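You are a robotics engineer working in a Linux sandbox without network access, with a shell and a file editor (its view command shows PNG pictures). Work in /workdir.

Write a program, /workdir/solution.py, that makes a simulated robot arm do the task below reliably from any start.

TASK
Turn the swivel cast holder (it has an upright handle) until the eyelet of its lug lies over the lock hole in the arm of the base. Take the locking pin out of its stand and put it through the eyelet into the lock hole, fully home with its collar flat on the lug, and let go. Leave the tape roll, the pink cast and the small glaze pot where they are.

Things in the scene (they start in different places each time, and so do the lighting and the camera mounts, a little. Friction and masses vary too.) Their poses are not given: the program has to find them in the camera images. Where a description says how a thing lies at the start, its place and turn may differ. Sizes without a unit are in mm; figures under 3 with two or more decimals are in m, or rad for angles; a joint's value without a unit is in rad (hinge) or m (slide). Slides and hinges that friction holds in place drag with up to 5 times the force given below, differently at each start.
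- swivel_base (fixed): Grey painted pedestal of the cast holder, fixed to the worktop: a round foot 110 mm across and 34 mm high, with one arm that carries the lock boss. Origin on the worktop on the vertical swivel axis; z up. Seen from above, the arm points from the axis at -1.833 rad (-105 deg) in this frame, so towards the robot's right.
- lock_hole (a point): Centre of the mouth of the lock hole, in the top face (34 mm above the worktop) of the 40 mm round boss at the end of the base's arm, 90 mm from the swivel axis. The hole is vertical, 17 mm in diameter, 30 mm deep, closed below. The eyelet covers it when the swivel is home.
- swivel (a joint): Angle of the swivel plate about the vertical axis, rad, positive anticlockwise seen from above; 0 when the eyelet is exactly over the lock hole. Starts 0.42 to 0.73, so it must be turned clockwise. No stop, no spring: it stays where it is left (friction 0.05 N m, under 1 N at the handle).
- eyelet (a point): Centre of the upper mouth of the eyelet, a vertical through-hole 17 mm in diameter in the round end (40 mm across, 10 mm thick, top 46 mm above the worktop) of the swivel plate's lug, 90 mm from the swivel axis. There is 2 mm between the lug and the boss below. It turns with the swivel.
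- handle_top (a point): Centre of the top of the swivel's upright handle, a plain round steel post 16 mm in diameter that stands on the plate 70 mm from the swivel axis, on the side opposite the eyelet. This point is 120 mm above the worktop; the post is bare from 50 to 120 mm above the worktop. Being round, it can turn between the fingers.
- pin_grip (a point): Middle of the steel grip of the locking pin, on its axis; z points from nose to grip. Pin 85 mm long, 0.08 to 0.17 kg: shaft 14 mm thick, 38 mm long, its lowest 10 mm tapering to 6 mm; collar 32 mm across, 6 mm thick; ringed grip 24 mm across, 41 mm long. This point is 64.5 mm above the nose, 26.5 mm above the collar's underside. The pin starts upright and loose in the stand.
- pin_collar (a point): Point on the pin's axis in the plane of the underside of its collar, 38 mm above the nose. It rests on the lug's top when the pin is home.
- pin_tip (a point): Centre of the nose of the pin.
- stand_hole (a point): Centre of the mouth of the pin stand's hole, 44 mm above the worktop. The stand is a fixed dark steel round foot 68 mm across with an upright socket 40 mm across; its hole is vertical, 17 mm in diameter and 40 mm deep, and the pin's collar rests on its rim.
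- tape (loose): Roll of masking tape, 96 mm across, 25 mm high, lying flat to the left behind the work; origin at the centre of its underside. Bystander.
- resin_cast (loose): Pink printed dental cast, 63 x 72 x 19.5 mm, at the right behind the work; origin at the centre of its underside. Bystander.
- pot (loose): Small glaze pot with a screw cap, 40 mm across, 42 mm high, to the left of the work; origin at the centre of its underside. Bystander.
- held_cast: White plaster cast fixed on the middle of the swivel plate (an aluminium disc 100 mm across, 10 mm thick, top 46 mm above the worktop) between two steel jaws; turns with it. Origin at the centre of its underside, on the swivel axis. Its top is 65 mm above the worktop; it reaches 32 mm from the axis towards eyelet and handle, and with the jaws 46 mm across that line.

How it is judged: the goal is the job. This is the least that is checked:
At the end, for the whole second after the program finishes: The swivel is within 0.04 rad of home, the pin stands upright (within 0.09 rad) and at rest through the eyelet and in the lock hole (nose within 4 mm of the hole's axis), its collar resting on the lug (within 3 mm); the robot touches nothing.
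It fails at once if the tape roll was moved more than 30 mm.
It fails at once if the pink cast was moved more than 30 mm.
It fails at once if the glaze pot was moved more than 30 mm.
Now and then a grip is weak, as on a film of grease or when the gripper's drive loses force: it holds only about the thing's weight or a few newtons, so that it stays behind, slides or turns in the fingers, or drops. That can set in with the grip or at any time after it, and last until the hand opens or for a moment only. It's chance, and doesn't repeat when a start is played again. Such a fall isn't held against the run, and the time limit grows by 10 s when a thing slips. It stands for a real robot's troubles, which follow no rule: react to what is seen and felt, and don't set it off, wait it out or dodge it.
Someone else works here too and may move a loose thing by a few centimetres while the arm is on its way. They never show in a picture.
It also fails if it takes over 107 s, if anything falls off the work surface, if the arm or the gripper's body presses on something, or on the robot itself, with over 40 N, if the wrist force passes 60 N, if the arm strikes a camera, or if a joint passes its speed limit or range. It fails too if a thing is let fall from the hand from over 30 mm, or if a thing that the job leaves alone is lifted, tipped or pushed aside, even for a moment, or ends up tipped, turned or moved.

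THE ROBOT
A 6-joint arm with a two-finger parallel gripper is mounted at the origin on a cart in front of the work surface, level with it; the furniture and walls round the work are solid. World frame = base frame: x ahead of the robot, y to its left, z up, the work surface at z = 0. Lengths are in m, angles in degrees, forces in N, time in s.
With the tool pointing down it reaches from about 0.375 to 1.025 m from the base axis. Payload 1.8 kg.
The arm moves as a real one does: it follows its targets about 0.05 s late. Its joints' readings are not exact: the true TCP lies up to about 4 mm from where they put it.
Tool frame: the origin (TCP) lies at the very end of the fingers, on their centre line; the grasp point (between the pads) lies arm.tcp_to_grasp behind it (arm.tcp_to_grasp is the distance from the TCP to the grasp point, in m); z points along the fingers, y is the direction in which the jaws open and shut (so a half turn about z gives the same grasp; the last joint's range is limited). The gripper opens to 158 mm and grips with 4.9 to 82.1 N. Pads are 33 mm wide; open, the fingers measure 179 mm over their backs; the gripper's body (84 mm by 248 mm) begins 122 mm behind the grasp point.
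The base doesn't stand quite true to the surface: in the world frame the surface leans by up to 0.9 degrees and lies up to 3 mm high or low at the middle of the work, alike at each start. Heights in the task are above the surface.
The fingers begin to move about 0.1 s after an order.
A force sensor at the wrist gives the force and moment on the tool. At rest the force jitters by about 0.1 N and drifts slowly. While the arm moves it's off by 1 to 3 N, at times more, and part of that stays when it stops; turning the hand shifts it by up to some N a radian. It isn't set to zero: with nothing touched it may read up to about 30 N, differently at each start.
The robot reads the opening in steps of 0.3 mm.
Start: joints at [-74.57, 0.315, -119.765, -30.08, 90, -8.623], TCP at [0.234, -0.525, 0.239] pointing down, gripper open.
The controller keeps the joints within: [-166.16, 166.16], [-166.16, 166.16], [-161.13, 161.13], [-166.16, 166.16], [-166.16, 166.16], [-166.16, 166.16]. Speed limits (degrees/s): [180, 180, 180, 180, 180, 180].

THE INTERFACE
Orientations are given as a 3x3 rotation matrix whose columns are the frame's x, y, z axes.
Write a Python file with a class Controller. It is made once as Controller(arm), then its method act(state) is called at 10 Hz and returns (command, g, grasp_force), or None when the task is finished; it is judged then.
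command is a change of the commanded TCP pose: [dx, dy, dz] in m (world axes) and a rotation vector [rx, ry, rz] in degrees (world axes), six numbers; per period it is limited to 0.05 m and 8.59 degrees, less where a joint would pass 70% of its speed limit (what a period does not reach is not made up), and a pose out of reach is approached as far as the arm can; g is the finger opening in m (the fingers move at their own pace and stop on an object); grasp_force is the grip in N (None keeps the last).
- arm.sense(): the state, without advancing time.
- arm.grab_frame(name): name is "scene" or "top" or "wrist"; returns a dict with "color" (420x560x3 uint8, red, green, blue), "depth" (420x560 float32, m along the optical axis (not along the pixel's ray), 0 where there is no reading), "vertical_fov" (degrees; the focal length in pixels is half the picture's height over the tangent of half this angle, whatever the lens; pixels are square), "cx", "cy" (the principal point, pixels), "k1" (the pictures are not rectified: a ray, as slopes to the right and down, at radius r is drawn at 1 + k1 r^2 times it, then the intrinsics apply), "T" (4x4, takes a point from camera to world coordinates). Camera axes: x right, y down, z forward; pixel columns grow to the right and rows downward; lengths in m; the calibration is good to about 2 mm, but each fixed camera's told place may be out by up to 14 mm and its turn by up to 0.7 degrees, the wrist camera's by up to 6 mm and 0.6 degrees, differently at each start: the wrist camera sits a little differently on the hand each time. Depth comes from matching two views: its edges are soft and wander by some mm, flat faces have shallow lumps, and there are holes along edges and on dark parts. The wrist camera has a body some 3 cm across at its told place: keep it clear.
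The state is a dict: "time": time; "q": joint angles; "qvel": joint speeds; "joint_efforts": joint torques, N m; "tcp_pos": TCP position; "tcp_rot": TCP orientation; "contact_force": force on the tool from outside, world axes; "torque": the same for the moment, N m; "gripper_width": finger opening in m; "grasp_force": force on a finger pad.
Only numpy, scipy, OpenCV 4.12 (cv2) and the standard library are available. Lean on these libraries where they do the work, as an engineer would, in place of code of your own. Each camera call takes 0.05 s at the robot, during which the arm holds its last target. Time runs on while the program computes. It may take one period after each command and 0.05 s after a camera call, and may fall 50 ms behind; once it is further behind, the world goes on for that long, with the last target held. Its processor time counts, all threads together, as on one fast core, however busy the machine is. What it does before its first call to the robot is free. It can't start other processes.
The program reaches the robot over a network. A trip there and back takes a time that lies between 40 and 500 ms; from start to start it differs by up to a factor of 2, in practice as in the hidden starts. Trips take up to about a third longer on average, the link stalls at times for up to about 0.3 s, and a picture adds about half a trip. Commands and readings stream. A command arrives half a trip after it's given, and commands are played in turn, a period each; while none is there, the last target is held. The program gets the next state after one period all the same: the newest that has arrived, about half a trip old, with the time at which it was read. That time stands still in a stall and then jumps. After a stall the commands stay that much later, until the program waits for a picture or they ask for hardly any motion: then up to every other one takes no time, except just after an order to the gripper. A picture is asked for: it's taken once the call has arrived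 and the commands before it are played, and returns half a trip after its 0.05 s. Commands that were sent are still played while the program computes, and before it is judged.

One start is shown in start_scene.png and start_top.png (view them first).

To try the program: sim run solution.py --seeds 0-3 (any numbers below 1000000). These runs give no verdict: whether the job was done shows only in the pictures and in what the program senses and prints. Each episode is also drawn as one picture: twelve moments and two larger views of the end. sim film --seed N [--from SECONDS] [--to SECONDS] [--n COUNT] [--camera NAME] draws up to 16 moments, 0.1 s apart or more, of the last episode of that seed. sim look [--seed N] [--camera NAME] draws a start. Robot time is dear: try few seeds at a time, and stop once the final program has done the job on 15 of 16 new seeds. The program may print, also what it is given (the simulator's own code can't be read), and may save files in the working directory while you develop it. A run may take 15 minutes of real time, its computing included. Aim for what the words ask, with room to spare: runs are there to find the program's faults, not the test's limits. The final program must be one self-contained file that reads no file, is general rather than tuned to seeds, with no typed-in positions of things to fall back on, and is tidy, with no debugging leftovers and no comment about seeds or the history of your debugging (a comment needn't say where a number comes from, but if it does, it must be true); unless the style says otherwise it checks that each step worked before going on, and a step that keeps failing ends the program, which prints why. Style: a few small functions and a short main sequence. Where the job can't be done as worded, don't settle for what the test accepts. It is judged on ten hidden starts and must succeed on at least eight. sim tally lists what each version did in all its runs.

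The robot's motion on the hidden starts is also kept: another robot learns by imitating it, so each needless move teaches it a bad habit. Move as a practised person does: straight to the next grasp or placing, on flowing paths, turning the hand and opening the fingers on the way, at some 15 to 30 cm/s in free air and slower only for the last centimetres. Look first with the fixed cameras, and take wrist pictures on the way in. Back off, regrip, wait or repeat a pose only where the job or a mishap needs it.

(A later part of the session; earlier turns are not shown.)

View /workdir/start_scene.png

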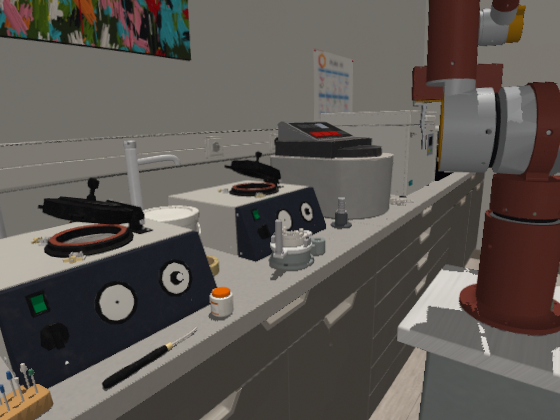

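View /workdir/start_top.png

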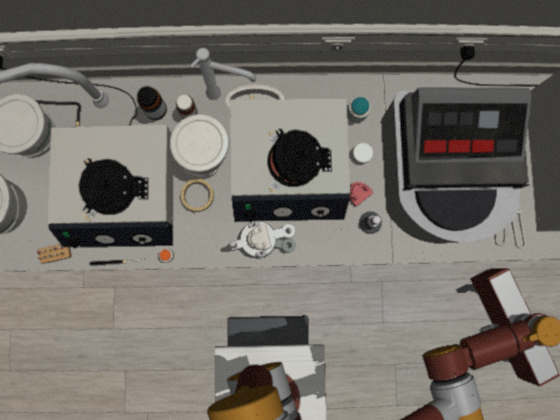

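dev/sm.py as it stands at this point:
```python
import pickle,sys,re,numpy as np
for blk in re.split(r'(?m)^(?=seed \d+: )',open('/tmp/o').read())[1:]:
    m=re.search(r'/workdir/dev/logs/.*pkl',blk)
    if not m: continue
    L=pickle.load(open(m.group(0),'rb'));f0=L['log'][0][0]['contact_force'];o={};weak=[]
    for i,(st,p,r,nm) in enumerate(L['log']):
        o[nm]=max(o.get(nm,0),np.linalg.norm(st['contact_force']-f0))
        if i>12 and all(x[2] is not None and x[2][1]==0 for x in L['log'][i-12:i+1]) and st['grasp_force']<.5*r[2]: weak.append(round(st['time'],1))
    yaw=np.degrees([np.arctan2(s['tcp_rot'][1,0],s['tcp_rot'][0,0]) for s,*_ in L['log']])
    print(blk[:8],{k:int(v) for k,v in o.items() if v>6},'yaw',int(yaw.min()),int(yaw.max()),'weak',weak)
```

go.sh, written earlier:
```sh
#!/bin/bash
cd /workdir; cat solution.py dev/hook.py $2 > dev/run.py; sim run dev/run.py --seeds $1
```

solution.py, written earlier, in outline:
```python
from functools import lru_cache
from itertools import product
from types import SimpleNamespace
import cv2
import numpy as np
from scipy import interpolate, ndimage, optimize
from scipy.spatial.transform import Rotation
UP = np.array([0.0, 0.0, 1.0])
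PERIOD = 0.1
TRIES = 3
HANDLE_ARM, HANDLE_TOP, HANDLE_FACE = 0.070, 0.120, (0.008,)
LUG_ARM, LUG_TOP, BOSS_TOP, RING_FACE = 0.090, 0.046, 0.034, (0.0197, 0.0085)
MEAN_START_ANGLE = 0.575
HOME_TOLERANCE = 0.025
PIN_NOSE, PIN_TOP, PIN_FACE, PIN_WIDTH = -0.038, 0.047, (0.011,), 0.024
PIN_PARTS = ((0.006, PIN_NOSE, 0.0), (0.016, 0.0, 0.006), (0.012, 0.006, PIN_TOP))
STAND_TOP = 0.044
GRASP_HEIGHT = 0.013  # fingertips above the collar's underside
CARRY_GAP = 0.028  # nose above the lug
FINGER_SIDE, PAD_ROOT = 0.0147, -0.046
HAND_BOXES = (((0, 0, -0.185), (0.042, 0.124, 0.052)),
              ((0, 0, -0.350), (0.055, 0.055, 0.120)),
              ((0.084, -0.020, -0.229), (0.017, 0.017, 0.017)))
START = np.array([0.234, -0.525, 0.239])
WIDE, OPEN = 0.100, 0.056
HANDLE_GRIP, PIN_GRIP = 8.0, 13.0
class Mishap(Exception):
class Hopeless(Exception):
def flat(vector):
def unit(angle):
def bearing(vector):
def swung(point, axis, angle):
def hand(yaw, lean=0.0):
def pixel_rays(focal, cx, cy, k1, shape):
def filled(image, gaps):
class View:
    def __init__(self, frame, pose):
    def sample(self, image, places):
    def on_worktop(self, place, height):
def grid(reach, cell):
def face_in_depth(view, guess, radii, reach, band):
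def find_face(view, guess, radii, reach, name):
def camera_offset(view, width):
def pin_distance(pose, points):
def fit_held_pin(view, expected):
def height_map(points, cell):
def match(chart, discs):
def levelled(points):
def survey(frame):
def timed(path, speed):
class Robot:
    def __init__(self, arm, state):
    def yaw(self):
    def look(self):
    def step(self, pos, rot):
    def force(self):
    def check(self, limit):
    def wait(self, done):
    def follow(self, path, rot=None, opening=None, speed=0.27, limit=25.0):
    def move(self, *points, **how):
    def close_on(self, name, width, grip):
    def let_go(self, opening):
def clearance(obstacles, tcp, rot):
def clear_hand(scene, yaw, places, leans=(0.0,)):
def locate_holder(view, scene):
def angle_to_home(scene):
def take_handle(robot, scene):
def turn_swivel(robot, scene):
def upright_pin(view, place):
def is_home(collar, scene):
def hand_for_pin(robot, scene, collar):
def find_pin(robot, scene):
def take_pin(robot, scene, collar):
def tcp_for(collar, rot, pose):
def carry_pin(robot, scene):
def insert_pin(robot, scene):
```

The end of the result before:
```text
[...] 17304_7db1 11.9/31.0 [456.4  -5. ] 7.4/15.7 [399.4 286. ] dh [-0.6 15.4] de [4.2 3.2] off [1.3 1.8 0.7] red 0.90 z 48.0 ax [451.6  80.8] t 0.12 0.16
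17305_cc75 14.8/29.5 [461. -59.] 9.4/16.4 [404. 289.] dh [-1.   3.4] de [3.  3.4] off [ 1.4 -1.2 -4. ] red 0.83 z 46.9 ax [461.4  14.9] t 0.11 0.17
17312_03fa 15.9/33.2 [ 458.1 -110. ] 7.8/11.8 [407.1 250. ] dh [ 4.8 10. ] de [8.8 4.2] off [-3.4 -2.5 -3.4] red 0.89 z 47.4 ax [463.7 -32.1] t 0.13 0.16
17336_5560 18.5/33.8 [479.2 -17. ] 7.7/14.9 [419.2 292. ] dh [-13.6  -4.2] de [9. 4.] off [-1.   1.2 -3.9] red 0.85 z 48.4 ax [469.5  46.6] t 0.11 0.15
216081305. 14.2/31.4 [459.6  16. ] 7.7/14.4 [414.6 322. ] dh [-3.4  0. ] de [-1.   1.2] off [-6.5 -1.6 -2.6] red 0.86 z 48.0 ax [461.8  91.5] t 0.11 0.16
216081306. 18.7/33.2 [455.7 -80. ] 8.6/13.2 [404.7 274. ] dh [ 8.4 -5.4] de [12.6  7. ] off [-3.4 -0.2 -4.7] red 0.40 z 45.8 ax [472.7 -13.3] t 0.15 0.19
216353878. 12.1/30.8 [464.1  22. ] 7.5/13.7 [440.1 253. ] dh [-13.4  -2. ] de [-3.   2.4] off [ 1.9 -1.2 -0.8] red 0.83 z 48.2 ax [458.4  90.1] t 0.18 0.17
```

```bash
cd /workdir; cp solution.py dev/v3_solution.py; cat > solution.py <<'E'
"""Turn the swivel cast holder home by its handle and lock it with the pin.

The top camera gives rough places and the obstacles; wrist pictures on the way in give exact places
and show whether each step worked. Lengths are in m, angles in rad, forces in N.
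"""
from contextlib import suppress
from functools import lru_cache
from itertools import product
from types import SimpleNamespace

import cv2
import numpy as np
from scipy import interpolate, ndimage, optimize
from scipy.spatial.transform import Rotation

cv2.setNumThreads(1)

UP = np.array([0.0, 0.0, 1.0])
PERIOD = 0.1
TRIES = 3

# The holder. A round face is given by the radii of its visible edges, the outer one first.
HANDLE_ARM, HANDLE_TOP, HANDLE_FACE, HANDLE_WIDTH = 0.070, 0.120, (0.008,), 0.016
LUG_ARM, LUG_TOP, BOSS_TOP, RING_FACE = 0.090, 0.046, 0.034, (0.0197, 0.0085)
MEAN_START_ANGLE = 0.575
HOME_TOLERANCE = 0.025

# The pin, in heights above the underside of its collar. Its parts are (radius, bottom, top).
PIN_NOSE, PIN_TOP, PIN_FACE, PIN_WIDTH = -0.038, 0.047, (0.011,), 0.024
PIN_PARTS = ((0.006, PIN_NOSE, 0.0), (0.016, 0.0, 0.006), (0.012, 0.006, PIN_TOP))
STAND_TOP = 0.044
GRASP_HEIGHT = 0.013  # fingertips above the collar's underside
CARRY_GAP = 0.028  # nose above the lug

# The robot. Boxes round the gripper's body, the wrist and the camera are (centre, half size) in the tool frame.
START = np.array([0.234, -0.525, 0.239])
FINGER_SIDE, PAD_ROOT = 0.0147, -0.047  # tool x of the fingers' side, tool z of the pads' upper edge
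HAND_BOXES = (((0, 0, -0.185), (0.042, 0.124, 0.052)),
              ((0, 0, -0.350), (0.055, 0.055, 0.120)),
              ((0.084, -0.020, -0.229), (0.017, 0.017, 0.017)))
LOOK_OPENING, HANDLE_OPENING, PIN_OPENING = 0.100, 0.036, 0.056
HANDLE_GRIP, PIN_GRIP = 8.0, 13.0  # light, so that the grip gives way before the wrist is overloaded
SWING_SLACK = 0.018  # how far the hand trails its target on the handle's circle


class Mishap(Exception):
    """A step did not work and may be tried again."""


class Hopeless(Exception):
    """Trying again would not help."""


def flat(vector):
    return vector * [1, 1, 0]


def unit(angle):
    return np.array([np.cos(angle), np.sin(angle), 0.0])


def bearing(vector):
    return np.arctan2(vector[1], vector[0])


def swung(point, axis, angle):
    """The point turned about the vertical through axis."""
    return axis + Rotation.from_rotvec(angle * UP).apply(point - axis)


def swing_angle(start, end, axis):
    return (bearing(end - axis) - bearing(start - axis) + np.pi) % (2 * np.pi) - np.pi


def hand(yaw, lean=0.0):
    """The hand pointing down with its camera towards yaw, then leant away from the camera's side."""
    return Rotation.from_euler("ZXY", [yaw, np.pi, lean])


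def grid(reach, cell):
    """A level square of points about the origin."""
    n = round(reach / cell)
    return np.dstack([*np.mgrid[-n:n + 1, -n:n + 1] * cell, np.zeros((2 * n + 1,) * 2)])


# ---------------------------------------------------------------- pictures

@lru_cache
def pixel_rays(focal, cx, cy, k1, shape):
    matrix = np.array([[focal, 0, cx], [0, focal, cy], [0, 0, 1]])
    pixels = np.indices(shape, np.float32)[::-1].reshape(2, -1).T.copy()
    slopes = cv2.undistortPoints(pixels, matrix, np.array([k1, 0, 0, 0])).reshape(*shape, 2)
    return np.dstack([slopes, np.ones(shape, np.float32)])


def filled(image, gaps):
    """The image with its gaps filled from the nearest pixels."""
    return image[tuple(ndimage.distance_transform_edt(gaps, return_distances=False, return_indices=True))]


class View:
    """One picture with the place of each pixel, for a camera at mount on a carrier (4x4 poses)."""

    def __init__(self, frame, mount, carrier=np.eye(4)):
        self.pose, self.tcp, self.tool = carrier @ mount, carrier[:3, 3], Rotation.from_matrix(carrier[:3, :3])
        self.focal = len(frame["depth"]) / 2 / np.tan(np.radians(frame["vertical_fov"]) / 2)
        self.centre, self.k1 = (frame["cx"], frame["cy"]), frame["k1"]
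        self.color, self.valid = frame["color"].astype(np.float32), frame["depth"] > 0
        rays = pixel_rays(self.focal, *self.centre, self.k1, self.valid.shape)
        self.xyz = cv2.transform(rays * filled(frame["depth"], ~self.valid)[..., None], self.pose[:3])
        self.points = self.xyz[::2, ::2][self.valid[::2, ::2]]

    def sample(self, image, places):
        """The image's values at a grid of places; NaN outside the picture."""
        local = (places - self.pose[:3, 3]) @ self.pose[:3, :3]
        slopes = local[..., :2] / local[..., 2:]
        pixels = self.focal * slopes * (1 + self.k1 * (slopes ** 2).sum(-1, keepdims=True)) + self.centre
        return cv2.remap(image, pixels.astype(np.float32), None, cv2.INTER_LINEAR, borderValue=[np.nan] * 3)

    def on_worktop(self, place, height):
        """The point at a height above the worktop as this picture shows it round place."""
        near = self.points[(np.abs(self.points - flat(place)) < [0.15, 0.15, 0.016]).all(1)]
        if len(near) < 100:
            raise Mishap("the worktop is not in view")
        return flat(place) + (np.median(near[:, 2]) + height) * UP


# ---------------------------------------------------------------- the top camera

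def levelled(points):
    """The points in front of the robot, with their heights measured from the worktop."""
    points = points[(np.abs(points - [0.56, 0, 0.18]) < [0.24, 0.5, 0.22]).all(1)]
    terms = np.column_stack([points[:, :2], np.ones(len(points))])
    plane = np.median(points[np.abs(points[:, 2]) < 0.035, 2]) * UP
    for band in (0.015, 0.008, 0.005):
        near = np.abs(points[:, 2] - terms @ plane) < band
        plane = np.linalg.lstsq(terms[near], points[near, 2], rcond=None)[0]
    return points - np.outer(terms @ plane, UP)


def height_map(points, cell):
    """The highest point in each cell, and the place of the first cell."""
    corner = flat(points.min(0))
    index = np.rint((points - corner)[:, :2] / cell).astype(int)
    heights = np.full(index.max(0) + 1, -np.inf, np.float32)
    np.maximum.at(heights, tuple(index.T), points[:, 2].astype(np.float32))
    return SimpleNamespace(heights=filled(heights, np.isinf(heights)), corner=corner, cell=cell)


def find_pile(chart, discs, worst, name):
    """Place of a free-standing pile of discs (radius, height), given from the bottom up."""
    rim = discs[0][0] + 0.008
    radius = np.linalg.norm(grid(rim, chart.cell), axis=2)
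    shape = np.float32(np.max([height * (radius < r) for r, height in discs], 0))
    mask = np.float32(radius < rim)
    padded = np.pad(chart.heights, len(shape) // 2, "edge")
    misfit = cv2.matchTemplate(padded, cv2.GaussianBlur(shape, (0, 0), 1.2), cv2.TM_SQDIFF, mask=mask) / mask.sum()
    misfit[ndimage.maximum_filter(chart.heights, 5) < shape.max() - 0.02] = np.inf
    if misfit.min() > worst ** 2:
        raise Hopeless(f"the top camera does not show the {name}")
    return chart.corner + chart.cell * np.array([*np.unravel_index(misfit.argmin(), misfit.shape), 0])


def survey(frame):
    """Rough places of the holder, the stand and the obstacles."""
    view = View(frame, frame["T"])
    points = levelled(view.xyz[view.valid])
    chart = height_map(points, 0.003)
    axis = find_pile(chart, [(0.055, BOSS_TOP), (0.05, LUG_TOP), (0.032, 0.062)], 0.03, "holder")
    stand = find_pile(chart, [(0.034, 0.006), (0.02, STAND_TOP), (0.012, 0.085)], 0.018, "pin in its stand")
    ways = np.array([unit(a) for a in np.radians(np.arange(0, 360, 2))])
    on, beyond = (ndimage.map_coordinates(chart.heights, (axis + r * ways - chart.corner).T[:2] / chart.cell, order=1)
                  for r in (HANDLE_ARM, HANDLE_ARM + 0.025))
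    way = ways[np.argmax(on - beyond)]
    return SimpleNamespace(axis=axis, handle=axis + HANDLE_ARM * way, eyelet=axis - LUG_ARM * way, hole=None,
                           stand=stand, obstacles=points[points[:, 2] > 0.05][::5], pin_in_hand=None)


# ---------------------------------------------------------------- the wrist camera

def camera_offset(view, width):
    """How far the wrist camera sits from its told place, from the open fingers seen in the tool frame."""
    x, y, z = view.xyz.transpose(2, 0, 1)
    color = cv2.blur(view.color, (3, 3))
    redness = color[..., 0] / (color.sum(2) + 1)
    errors = []
    for side in (-1, 1):
        out, down = side * y - width / 2, z - PAD_ROOT
        finger = view.valid & (np.abs(out) < 0.02) & (np.abs(x) < 0.03)
        inner, beside_pad = finger & (np.abs(x) < 0.007), finger & (np.abs(down - 0.02) < 0.012)
        face = np.median(out[inner & beside_pad])
        flank = beside_pad & (x > 0.005) & (np.abs(out - face - 0.008) < 0.004)
        strip = inner & (np.abs(down) < 0.02)
        border = np.mean([np.median(redness[strip & (end * down > 0.01)]) for end in (-1, 1)])
        root = np.quantile(down[strip], np.mean(redness[strip] < border))
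        errors.append([np.median(x[flank]) - FINGER_SIDE, side * face, root])
    return -np.mean(errors, 0)


def face_in_depth(view, guess, radii, reach, band):
    """Score and centre of the level round face near guess; what lies above it counts neither way."""
    rim, cell = radii[0] + 0.005, 0.001
    radius = np.linalg.norm(grid(rim, cell), axis=2)
    face = (radius < radii[0]) & (radius >= sum(radii[1:]))
    inside, outside = (np.float32(part / part.sum() / 2) for part in (face, ~face & (radius < rim)))
    places = guess + grid(rim + reach, cell)
    rise = view.sample(view.xyz, places)[..., 2] - guess[2]
    level, lower = np.float32(np.abs(rise) < band), np.float32(rise < -band)
    agree = cv2.matchTemplate(level - lower, inside - outside, cv2.TM_CCORR)
    visible = cv2.matchTemplate(level + lower, inside + outside, cv2.TM_CCORR)
    score = agree / np.maximum(visible, 0.7)
    i, j = np.unravel_index(score.argmax(), score.shape)
    window = np.s_[i:i + len(face), j:j + len(face)]
    rises = rise[window][face & (level[window] > 0)]
    if len(rises) < face.sum() / 4:
        return 0.0, guess
    return score[i, j], places[window].mean((0, 1)) + np.median(rises) * UP


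def find_face(view, guess, radii, reach, name):
    """Centre of a level round face: placed by the depth, then refined on its edges in the colour."""
    _, centre = face_in_depth(view, guess, radii, reach, 0.006)
    quality, centre = face_in_depth(view, centre, radii, 0.004, 0.003)
    if quality < 0.4:
        raise Mishap(f"cannot see the {name}")
    shifts = grid(0.003, 0.0002).reshape(-1, 1, 3)
    outward = np.array([unit(a) for a in np.linspace(0, 2 * np.pi, 48, endpoint=False)])
    score = -(np.linalg.norm(shifts[:, 0], axis=1) / 0.015) ** 2
    for r in radii:
        rim = centre + shifts + r * outward
        across, along = (np.linalg.norm(view.sample(view.color, rim + d) - view.sample(view.color, rim - d), axis=2)
                         for d in (0.0007 * outward, 0.0007 * np.cross(UP, outward)))
        score += np.nan_to_num((across - along) / (across + 2 * along + 15)).mean(1)
    return centre + shifts[score.argmax(), 0]


def locate_holder(view, scene):
    """Replace the rough places by those in a wrist picture."""
    handle = find_face(view, view.on_worktop(scene.handle, HANDLE_TOP), HANDLE_FACE, 0.045, "handle")
    shift = flat(handle - scene.handle)
    eyelet = find_face(view, view.on_worktop(scene.eyelet + shift, LUG_TOP), RING_FACE, 0.04, "eyelet")
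    if abs(np.linalg.norm(flat(handle - eyelet)) - HANDLE_ARM - LUG_ARM) > 0.006:
        raise Mishap("the handle and the eyelet do not fit together")
    if scene.hole is None:
        axis = (LUG_ARM * handle + HANDLE_ARM * eyelet) / (HANDLE_ARM + LUG_ARM)
        guess = view.on_worktop(swung(eyelet, axis, -MEAN_START_ANGLE), BOSS_TOP)
        scene.hole = find_face(view, guess, RING_FACE, 0.022, "lock hole")
        shift = flat(axis - scene.axis)
        scene.axis, scene.stand, scene.obstacles = axis, scene.stand + shift, scene.obstacles + shift
    scene.handle, scene.eyelet = handle, eyelet


def upright_pin(view, place):
    """The collar of a pin that stands at place, at whatever depth; None if there is none."""
    heights = view.points[np.linalg.norm(flat(view.points - place), axis=1) < 0.025, 2]
    heights = heights[(heights > STAND_TOP + PIN_TOP - 0.012) & (heights < view.tcp[2] - 0.006)]
    if len(heights) < 60:
        return None
    return find_face(view, flat(place) + np.median(heights) * UP, PIN_FACE, 0.025, "pin") - PIN_TOP * UP


def pin_distance(pose, points):
    """Signed distances from the pin's surface; pose is (x, z of the collar, lean) in the tool frame."""
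    offset = points - [pose[0], 0, pose[1]]
    along = offset @ [np.sin(pose[2]), 0, -np.cos(pose[2])]
    radial = np.sqrt(np.maximum((offset ** 2).sum(1) - along ** 2, 0))
    gaps = [np.array([radial - r, np.maximum(low - along, along - high)]) for r, low, high in PIN_PARTS]
    return np.min([np.linalg.norm(np.maximum(g, 0), axis=0) + np.minimum(g.max(0), 0) for g in gaps], 0)


def fit_held_pin(view, expected):
    """The pin's pose between the pads, fitted to the depth; it may have slid or turned since expected."""
    points = view.tool.inv().apply(view.points - view.tcp)
    points = points[(np.abs(points - [0, 0, -0.01]) < [0.05, 0.009, 0.06]).all(1)]
    if len(points) < 100:
        raise Mishap("cannot see the pin in the hand")
    for turn, slide in product((0, 0.4, -0.4), (0, 0.012, 0.024)):
        fit = optimize.least_squares(pin_distance, expected + [0, slide, turn], args=(points,), loss="cauchy",
                                     f_scale=0.001, x_scale=[0.001, 0.001, 0.02], max_nfev=30)
        if np.mean(np.abs(fit.fun) < 0.0015) > 0.75:
            return fit.x
    raise Mishap("cannot tell how the pin sits in the hand")


# ---------------------------------------------------------------- moving

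def timed(path, speed):
    """Times along a dense path that starts and ends at rest and slows for its bends."""
    legs = np.diff(path, axis=0)
    lengths = np.linalg.norm(legs, axis=1) + 1e-9
    bend = np.linalg.norm(np.gradient(legs / lengths[:, None], axis=0), axis=1) / lengths
    pace = np.minimum(speed, np.sqrt(0.8 / (bend + 1e-6)))
    pace[[0, -1]] = min(speed, 0.018)
    ahead = np.subtract.outer(np.cumsum(lengths), np.cumsum(lengths))
    pace = np.sqrt((pace ** 2 + np.maximum(1.2 * ahead, -0.7 * ahead)).min(1))
    return np.r_[0, np.cumsum(lengths / pace)]


class Robot:
    """The arm and its commanded pose. Methods that take time are generators of commands."""

    def __init__(self, arm, state):
        self.arm, self.state, self.free_force = arm, state, state["contact_force"]
        self.pos, self.rot = START, hand(bearing(state["tcp_rot"][:, 0]))
        self.opening, self.grip, self.held = state["gripper_width"], HANDLE_GRIP, None
        frame, tool = arm.grab_frame("wrist"), np.eye(4)
        tool[:3] = np.column_stack([state["tcp_rot"], state["tcp_pos"]])
        self.told_mount = np.linalg.inv(tool) @ frame["T"]
        self.mount = self.told_mount.copy()
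        self.mount[:3, 3] += camera_offset(View(frame, self.told_mount), self.opening)

    @property
    def yaw(self):
        return bearing(self.rot.apply([1, 0, 0]))

    @property
    def force(self):
        return np.linalg.norm(self.state["contact_force"] - self.free_force)

    def look(self):
        frame = self.arm.grab_frame("wrist")
        return View(frame, self.mount, frame["T"] @ np.linalg.inv(self.told_mount))

    def step(self, pos, rot):
        change = np.r_[pos - self.pos, (rot * self.rot.inv()).as_rotvec(degrees=True)]
        self.pos, self.rot = pos, rot
        yield change, self.opening, self.grip

    def wait(self, done):
        """Hold still until done(state); returns whether that came about."""
        for _ in range(15):
            yield from self.step(self.pos, self.rot)
            if done(self.state):
                return True
        return False

    def check(self, limit):
        """Raise if the grip fails, or, after easing off, if the hand meets resistance."""
        held, state = self.held, self.state
        if held and state["gripper_width"] < held.width - 0.004:
            self.held = None
            raise Mishap(f"the {held.name} slipped from the fingers")
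        barely_moved = held and np.linalg.norm(self.pos - held.place) < 0.022
        if barely_moved and state["time"] > held.since + 0.08 and state["grasp_force"] < self.grip / 2:
            self.held = None
            raise Mishap(f"the grip on the {held.name} is weak")
        if self.force > limit or (held and state["gripper_width"] > held.width + 0.004):
            back = state["tcp_pos"] - self.pos
            back *= 1 + 0.002 / np.linalg.norm(back)
            for pos in np.linspace(self.pos, self.pos + back, int(np.linalg.norm(back) / 0.03) + 2)[1:]:
                yield from self.step(pos, self.rot)
            yield from self.wait(lambda _: self.force < limit / 2)
            raise Mishap(f"something blocks the {held.name if held else 'hand'}")

    def follow(self, path, rot=None, opening=None, speed=0.27, limit=25.0):
        """Run along a dense path, turning the hand and setting the fingers on the way."""
        clock, start = timed(path, speed), self.rot
        turn = np.zeros(3) if rot is None else (rot * start.inv()).as_rotvec()
        steps = int(max(clock[-1], np.linalg.norm(turn) / 0.65) / PERIOD) + 1
        for share in np.arange(1, steps + 1) / steps:
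            if opening and share > 0.4:
                self.opening = opening
            pos = np.array([np.interp(share * clock[-1], clock, c) for c in path.T])
            turned = np.clip((share - 0.15) / 0.7, 0, 1)
            yield from self.step(pos, Rotation.from_rotvec(turn * turned ** 2 * (3 - 2 * turned)) * start)
            yield from self.check(limit)

    def move(self, *points, **how):
        """Go by way of the points to the last one, rounding the corners."""
        degree = min(len(points), 2)
        knots = np.pad(np.linspace(0, 1, len(points) + 2 - degree), degree, "edge")
        curve = interpolate.BSpline(knots, np.array([self.pos, *points]), degree)
        yield from self.follow(curve(np.linspace(0, 1, 200)), **how)

    def close_on(self, name, width, grip):
        self.opening, self.grip = 0.0, grip
        yield from self.wait(lambda s: s["gripper_width"] < width + 0.001)
        if abs(self.state["gripper_width"] - width) > 0.004:
            raise Mishap(f"the fingers did not close on the {name}")
        self.held = SimpleNamespace(name=name, width=width, place=self.pos, since=self.state["time"])

    def let_go(self, opening):
        self.opening, self.held = opening, None
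        if not (yield from self.wait(lambda s: s["gripper_width"] > opening / 2 + 0.002)):
            raise Mishap("the fingers did not open")


def clearance(obstacles, tcp, rot):
    local = rot.inv().apply(obstacles - tcp)
    return min(np.linalg.norm(np.maximum(np.abs(local - centre) - half, 0), axis=1).min(initial=np.inf)
               for centre, half in HAND_BOXES)


def clear_hand(scene, yaw, places, leans=(0.0,)):
    """The hand, turned little from yaw and leant little, that is clear of the obstacles at the TCP's places."""
    obstacles = scene.obstacles[np.linalg.norm(scene.obstacles - places[0], axis=1) < 0.36]
    options = product([yaw, *np.radians(np.arange(-130, 31, 5))], leans)
    best, least = None, np.inf
    for effort, option in sorted((abs(y - yaw) + 3 * abs(lean), (y, lean)) for y, lean in options):
        if effort > least:
            break
        room = min(clearance(obstacles, tcp, hand(*option)) for tcp in places)
        cost = effort + 80 * max(0.022 - room, 0)
        if room > 0.006 and cost < least:
            best, least = hand(*option), cost
    if best is None:
        raise Hopeless("there is no room for the hand")
    return best


# ---------------------------------------------------------------- the swivel

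def angle_to_home(scene):
    return swing_angle(scene.eyelet, scene.hole, scene.axis)


def take_handle(robot, scene):
    above = flat(0.7 * scene.handle + 0.3 * scene.axis) + (HANDLE_TOP + 0.045) * UP
    via = flat(robot.pos + above) / 2 + max(robot.pos[2], above[2]) * UP
    rot = hand(bearing(scene.eyelet - scene.axis)) if scene.hole is None else robot.rot
    yield from robot.move(via, above, rot=rot, opening=LOOK_OPENING)
    locate_holder(robot.look(), scene)
    grasp = scene.handle - 0.017 * UP
    ends = [grasp, swung(grasp, scene.axis, angle_to_home(scene))]
    # The jaws push along the handle's path, turned just enough to keep the eyelet in view at home.
    rot = clear_hand(scene, bearing(scene.hole - scene.axis) + 0.46, ends)
    robot.opening = HANDLE_OPENING
    yield from robot.move(grasp + 0.045 * UP, grasp, rot=rot)
    yield from robot.close_on("handle", HANDLE_WIDTH, HANDLE_GRIP)


def turn_swivel(robot, scene):
    """Take the handle and swing it until the eyelet is seen over the lock hole."""
    yield from take_handle(robot, scene)
    tcp = robot.pos
    for _ in range(TRIES):
        rest = angle_to_home(scene)
        angle = swing_angle(robot.pos, tcp, scene.axis) + rest + np.copysign(SWING_SLACK, rest)
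        arc = np.array([swung(robot.pos, scene.axis, a) for a in np.linspace(0, angle, 60)])
        yield from robot.follow(arc, speed=0.08)
        yield from robot.step(robot.pos, robot.rot)
        view = robot.look()
        scene.eyelet = find_face(view, swung(scene.eyelet, scene.axis, rest), RING_FACE, 0.02, "eyelet")
        scene.handle = tcp = view.tcp
        if abs(angle_to_home(scene)) < HOME_TOLERANCE:
            yield from robot.let_go(HANDLE_OPENING)
            return
    raise Mishap("the swivel does not come home")


# ---------------------------------------------------------------- the pin

def is_home(collar, scene):
    return (collar is not None and np.linalg.norm(flat(collar - scene.eyelet)) < 0.006
            and abs(collar[2] - scene.eyelet[2]) < 0.002)


def tcp_for(collar, rot, pin_in_hand):
    return collar - rot.apply([pin_in_hand[0], 0, pin_in_hand[1]])


def find_pin(robot, scene):
    """The pin's collar and a hand to take it: from the stand or, once it has been held, from the eyelet."""
    places = [scene.stand + STAND_TOP * UP] + ([] if scene.pin_in_hand is None else [scene.eyelet])
    for place in sorted(places, key=lambda p: np.linalg.norm(p - robot.pos)):
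        rot = clear_hand(scene, robot.yaw, [place + GRASP_HEIGHT * UP], leans=(0.0, 0.1, 0.2, 0.3))
        rise, above = flat(robot.pos) + (HANDLE_TOP + 0.03) * UP, place + 0.09 * UP
        if np.linalg.norm(flat(above - robot.pos)) > 0.04:
            yield from robot.move(rise, 0.8 * rise + 0.2 * above, above + 0.02 * UP, above,
                                  rot=rot, opening=PIN_OPENING)
        collar = upright_pin(robot.look(), place)
        if collar is not None:
            return collar, rot
    raise Hopeless("the pin is neither in its stand nor in the eyelet; a fallen pin cannot be picked up")


def take_pin(robot, scene, collar, rot):
    lean = np.arcsin(rot.apply([1, 0, 0])[2])
    grasp = collar + (GRASP_HEIGHT + FINGER_SIDE * np.sin(lean)) * UP
    yield from robot.move(grasp + 0.06 * UP, grasp + 0.04 * UP, grasp, rot=rot)
    yield from robot.close_on("pin", PIN_WIDTH, PIN_GRIP)
    scene.pin_in_hand = np.array([*rot.inv().apply(collar - grasp)[::2], lean])


def carry_pin(robot, scene):
    """Lift the pin straight out, bring it over the eyelet and measure both."""
    lean = scene.pin_in_hand[2]
    rot = clear_hand(scene, robot.yaw, [scene.eyelet + GRASP_HEIGHT * UP], leans=(lean,))
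    # A leant hand holds the pin a little aside, or the collar would hide the eyelet.
    aside = -0.11 * max(lean, 0) * flat(rot.apply([1, 0, 0]))
    above = tcp_for(scene.eyelet + aside + (CARRY_GAP - PIN_NOSE) * UP, rot, scene.pin_in_hand)
    lift = flat(robot.pos) + (above[2] + 0.012) * UP
    yield from robot.move(0.4 * robot.pos + 0.6 * lift, lift, 0.7 * lift + 0.3 * above, above, rot=rot)
    view = robot.look()
    scene.pin_in_hand = fit_held_pin(view, scene.pin_in_hand)
    if abs(scene.pin_in_hand[2] - lean) > 0.08:
        raise Mishap("the pin has turned in the fingers")
    eyelet = find_face(view, scene.eyelet, RING_FACE, 0.008, "eyelet")
    scene.hole, scene.eyelet = scene.hole + eyelet - scene.eyelet, eyelet


def insert_pin(robot, scene):
    """Lower the pin, upright, midway between the axes of the two holes; let go and withdraw."""
    rot = hand(robot.yaw, scene.pin_in_hand[2])
    seat = tcp_for(swung(scene.eyelet, scene.axis, angle_to_home(scene) / 2), rot, scene.pin_in_hand)
    mouth = seat + (0.004 - PIN_NOSE) * UP
    over = flat(seat) + (robot.pos[2] + mouth[2]) / 2 * UP
    # A pin that slides in the fingers lands early, so what counts is how far the hand got.
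    with suppress(Mishap):
        yield from robot.move(over, mouth, seat + 0.002 * UP, rot=rot, speed=0.05, limit=15.0)
        yield from robot.move(seat + 0.0005 * UP, speed=0.008)
        yield from robot.wait(lambda s: s["tcp_pos"][2] < seat[2] + 0.003 or robot.force > 15.0)
    if robot.state["tcp_pos"][2] > seat[2] + 0.014:
        raise Mishap("the pin did not go in")
    yield from robot.let_go(PIN_OPENING)
    yield from robot.move(robot.pos + 0.06 * UP)


def lock_swivel(robot, scene):
    """Bring the pin from wherever it stands until it is seen home."""
    if not robot.held:
        collar, rot = yield from find_pin(robot, scene)
        if is_home(collar, scene):
            return
        yield from take_pin(robot, scene, collar, rot)
    yield from carry_pin(robot, scene)
    yield from insert_pin(robot, scene)
    if not is_home(upright_pin(robot.look(), scene.eyelet), scene):
        raise Mishap("the pin is not home")


# ---------------------------------------------------------------- the job

def withdraw(robot, opening):
    """After a mishap: keep hold of the pin, or else free the hand and raise it."""
    if robot.held and robot.held.name == "pin":
        return
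    yield from robot.let_go(opening)
    if robot.pos[2] < HANDLE_TOP + 0.005:
        yield from robot.move(flat(robot.pos) + (HANDLE_TOP + 0.02) * UP, limit=40.0)


def persist(step, opening, robot, scene):
    for _ in range(TRIES):
        try:
            return (yield from step(robot, scene))
        except Mishap as why:
            print(f"{robot.state['time']:.1f} s, {step.__name__}: {why}")
            yield from withdraw(robot, opening)
    raise Hopeless(f"{step.__name__} failed {TRIES} times")


class Controller:
    def __init__(self, arm):
        self.arm, self.robot = arm, None
        self.job = self.main()

    def main(self):
        scene = survey(self.arm.grab_frame("top"))
        yield from persist(turn_swivel, HANDLE_OPENING, self.robot, scene)
        yield from persist(lock_swivel, PIN_OPENING, self.robot, scene)
        print("The pin is home.")

    def act(self, state):
        self.robot = self.robot or Robot(self.arm, state)
        self.robot.state = state
        try:
            return next(self.job, None)
        except (Mishap, Hopeless) as why:
            print("Giving up:", why)
            return None
E
cd dev; cat > t10.py <<'E'
import sys;sys.path.insert(0,'..')
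from solution import *
import pickle,glob,time
np.set_printoptions(precision=1,suppress=True,linewidth=200)
def view(L,k,m=None):
    f=L['fr'][k][2];tm,m0=L['mount'];return View(f,m0 if m is None else m,f['T']@np.linalg.inv(tm))
if __name__=='__main__':
  seen=set();Z=[];O=[]
  for p in sorted(glob.glob('logs/*.pkl')):
    L=pickle.load(open(p,'rb'));f=L['fr'][1][2];key=round(f['T'][0,3],5)
    if key in seen: continue
    seen.add(key);s=survey(f);tm,m0=L['mount'];off=camera_offset(View(L['fr'][0][2],tm),.1579);m=tm.copy();m[:3,3]+=off
    locate_holder(view(L,2,m),s);Z.append(s.eyelet[2]);O.append(off);out=[]
    for k in range(3,len(L['fr'])):
        v=view(L,k,m)
        if np.linalg.norm(flat(v.tcp-s.stand))<.05: out+=['stand',(upright_pin(v,s.stand)-s.stand)*1e3,upright_pin(v,s.hole)]
        elif k==len(L['fr'])-1 and np.linalg.norm(flat(v.tcp-s.hole))<.05: out+=['end',(upright_pin(v,s.hole)-s.hole)*1e3,upright_pin(v,s.stand)]
    print(p[5:15],off*1e3,(m-m0)[:3,3]*1e3,'%.1f'%(Z[-1]*1e3),*out)
  print(np.mean(O,0)*1e3,np.std(Z)*1e3,np.mean(Z))
E
python3 t10.py
```

```text
16464_bcee [0.5 3.8 0.2] [ 0.   0.  -0.8] 47.9
16464_fb48 [ 1.1 -1.6  0.4] [ 0.   0.  -0.7] 46.9
16778_2910 [-2.5 -3.6  2.1] [-0.   0.  -0.8] 49.5 stand [ 1.2  3.2 43.6] None end [ 1.6 -1.  11. ] None
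16778_5f6b [-3.7  0.6  2.8] [-0.   0.  -0.3] 48.0
16778_b124 [ 1.1  3.8 -4.2] [-0.1  0.  -0.5] 48.0 stand [-5.2 -1.8 43.7] None end [-1.2  0.2 12.8] None
16778_cedb [ 2.7 -2.5 -3.2] [-0.  -0.  -0.6] 46.5 stand [-1.8 -0.2 41.9] None end [ 0.2 -1.6 12.5] None
16805_3d3a [ 0.7 -1.4 -0.2] [-0.   0.  -1.1] 47.2 stand [-3.6  1.2 43.4] None end [-0.2 -0.8 12.5] None
16809_4fce [-2.1  5.3  3.3] [-0.   0.  -0.8] 46.7 stand [-0.6 -1.6 42. ] None end [ 0.6 -1.6 13.7] None
16810_38d8 [1.2 0.6 2.4] [-0.   0.  -0.8] 46.7 stand [-3.2 -2.8 43.4] None end [ 1.  -0.8 12.9] None
16816_adc5 [-5.3  0.7  2.7] [-0.   0.  -0.4] 47.4 stand [-1.2 -3.2 42.9] None end [ 1.4  0.2 12.4] None
16825_e611 [ 1.3 -1.   3. ] [-0.   0.  -0.6] 48.1 stand [-3.2  0.4 44.4] None stand [-3.8  0.8 44.4] None end [ 1.  -0.4 12.3] None
16837_03c8 [-1.   3.  -0.1] [-0.   0.   3.6] 48.3
16837_f54b [-2.  -0.3  1.3] [-0.   0.  -0.4] 46.2 stand [ 2.2 -1.  42.2] None end [-1.  -1.2 13.5] None
16845_28fc [-4.3 -0.8  1.7] [-0.   0.  -0.4] 48.5
17235_4646 [-5.3 -4.8  0.7] [-0.1  0.  -0.5] 46.9 stand [-3.2 -0.4 42.1] None end [ 1.  -1.4 11.6] None
17235_7014 [-7.7 -0.1 -1.3] [-0.   0.  -0.4] 48.2 stand [ 3.8 -2.8 42.6] None end [ 0.2 -0.8 12. ] None
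17235_e0c8 [ 0.4  0.  -3.1] [-0.   0.  -0.4] 48.6 stand [-2.2  0.6 43.1] None end [ 0.2 -1.2 11.6] None
17236_0518 [-2.3  0.9  1.6] [-0.   0.  -0.5] 47.9 stand [ 4.   2.2 42.7] None stand [ 4.2  1.2 42.6] None end [ 2.  -0.2 12.8] None
17304_7db1 [ 1.3  1.8 -0. ] [-0.   0.  -0.7] 48.7 stand [-0.4  1.6 44.1] None end [ 0.4 -1.  11.8] None
17305_cc75 [ 1.4 -1.2 -4.8] [-0.   0.  -0.8] 47.7 stand [ 1.  -0.6 42.5] None end [-1.4 -1.  12.5] None
17312_03fa [-3.4 -2.5 -3.8] [-0.   0.  -0.4] 47.9 stand [-6.4 -6.4 43.4] None end [-0.6  0.8 11.7] None
17336_5560 [-1.   1.2 -4.5] [-0.   0.  -0.6] 49.0 stand [-1.8 -0.8 42.2] None end [ 1.4 -0.6 10.9] None
216081305. [-6.5 -1.6 -3. ] [ 0.   0.  -0.4] 48.4 stand [ 7.   6.  43.4] None end [ 1.2 -0.2 12.1] None
216081306. [-3.4 -0.2 -5.2] [ 0.   0.  -0.6] 46.4
216353878. [ 1.9 -1.2 -1.4] [ 0.   0.  -0.7] 48.9 stand [-0.8 -0.6 44.5] None stand [-1.2 -0.2 44.5] None end [ 0.  -0.2 11.7] None
[-1.5 -0.1 -0.5] 0.8708367297097566 0.047773425430059434
```

```bash
cd /workdir; python3 - <<'E'
s=open('solution.py').read()
s=s.replace("FINGER_SIDE, PAD_ROOT = 0.0147, -0.047 ","FINGER_SIDE, PAD_ROOT = 0.0162, -0.0465 ")
s=s.replace('''        self.opening, self.held = opening, None
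        if not (yield from self.wait(lambda s: s["gripper_width"] > opening / 2 + 0.002)):''','''        self.opening, self.held = opening, None
        parted = min(self.state["gripper_width"] + 0.003, opening - 0.003)
        if not (yield from self.wait(lambda s: s["gripper_width"] > parted)):''')
open('solution.py','w').write(s)
E
cat > dev/inj_slide.py <<'E'
_act=Controller.act
def _a(s,st):
    r=_act(s,st);R=s.robot
    if r is not None and s.L['log'][-1][3]=='insert_pin' and .074<R.pos[2]<.085 and R.held and getattr(s,'n',0)<1:
        s.n=1;print('INJECT',R.pos);return r[0],.0262,r[2]
    return r
Controller.act=_a
E
cat > dev/inj_turn.py <<'E'
_tp=take_pin
def take_pin(robot,scene,collar,rot):
    yield from _tp(robot,scene,collar,hand(robot.yaw,-0.25))
    scene.pin_in_hand=np.array([0,.013,0.])
E
cat > dev/inj_drop.py <<'E'
_act=Controller.act
def _a(s,st):
    r=_act(s,st);R=s.robot
    if r is not None and s.L['log'][-1][3]=='carry_pin' and R.held and np.linalg.norm(flat(R.pos-R.held.place))>.06 and getattr(s,'n',0)<2:
        s.n=getattr(s,'n',0)+1;print('INJECT',R.pos);return r[0],.0265,r[2]
    return r
Controller.act=_a
E
(dev/go.sh 1; dev/go.sh 36 dev/inj_slide.py; dev/go.sh 36 dev/inj_turn.py; dev/go.sh 34 dev/inj_drop.py) | tee /tmp/o; python3 dev/sm.py
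```

```text
seed 1: ran (23.32 s, 0.56 s of it while the program computed)
  peaks (forces smoothed over 0.04 s; joint_speed as a share of its limit): {'wrist_N': 23.18, 'joint_speed': 0.25}
  printed:
    9.0 s, turn_swivel: something blocks the handle
    14.8 s, turn_swivel: something blocks the handle
    20.8 s, turn_swivel: something blocks the handle
    Giving up: turn_swivel failed 3 times
    /workdir/dev/logs/17709_39cd.pkl
seed 1 drawn, picture: /workdir/pics/film_43_1.png
1 run
seed 36: ran (20.55 s, 0.71 s of it while the program computed)
  peaks (forces smoothed over 0.04 s; joint_speed as a share of its limit): {'wrist_N': 33.33, 'joint_speed': 0.31}
  printed:
    INJECT [ 0.4409 -0.1218  0.0827]
    The pin is home.
    /workdir/dev/logs/17760_901e.pkl
seed 36 drawn, picture: /workdir/pics/film_44_36.png
1 run
seed 36: ran (22.17 s, 0.11 s of it while the program computed)
  peaks (forces smoothed over 0.04 s; joint_speed as a share of its limit): {'wrist_N': 32.35, 'joint_speed': 0.31}
  printed:
    15.2 s, lock_swivel: the pin has turned in the fingers
    The pin is home.
    /workdir/dev/logs/17807_a589.pkl
seed 36 drawn, picture: /workdir/pics/film_45_36.png
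1 run
seed 34: ran (19.92 s, 0.18 s of it while the program computed)
  peaks (forces smoothed over 0.04 s; joint_speed as a share of its limit): {'wrist_N': 8.92, 'joint_speed': 0.24}
  printed:
    INJECT [ 0.4398 -0.1348  0.135 ]
    INJECT [ 0.438  -0.1087  0.1335]
    14.9 s, lock_swivel: the pin slipped from the fingers
    Giving up: the pin is neither in its stand nor in the eyelet; a fallen pin cannot be picked up
    /workdir/dev/logs/17844_b706.pkl
seed 34 drawn, picture: /workdir/pics/film_46_34.png
1 run
seed 1:  {'take_handle': 7, 'turn_swivel': 24, 'let_go': 17, 'withdraw': 8} yaw -74 -65 weak []
seed 36: {'take_handle': 9, 'turn_swivel': 10, 'let_go': 8, 'carry_pin': 6, 'insert_pin': 34} yaw -78 -65 weak [16.4]
seed 36: {'take_handle': 8, 'turn_swivel': 11, 'let_go': 32} yaw -78 -65 weak []
seed 34: {'turn_swivel': 9, 'let_go': 6, 'find_pin': 6, 'main': 7} yaw -77 -65 weak [14.7, 14.8]
```

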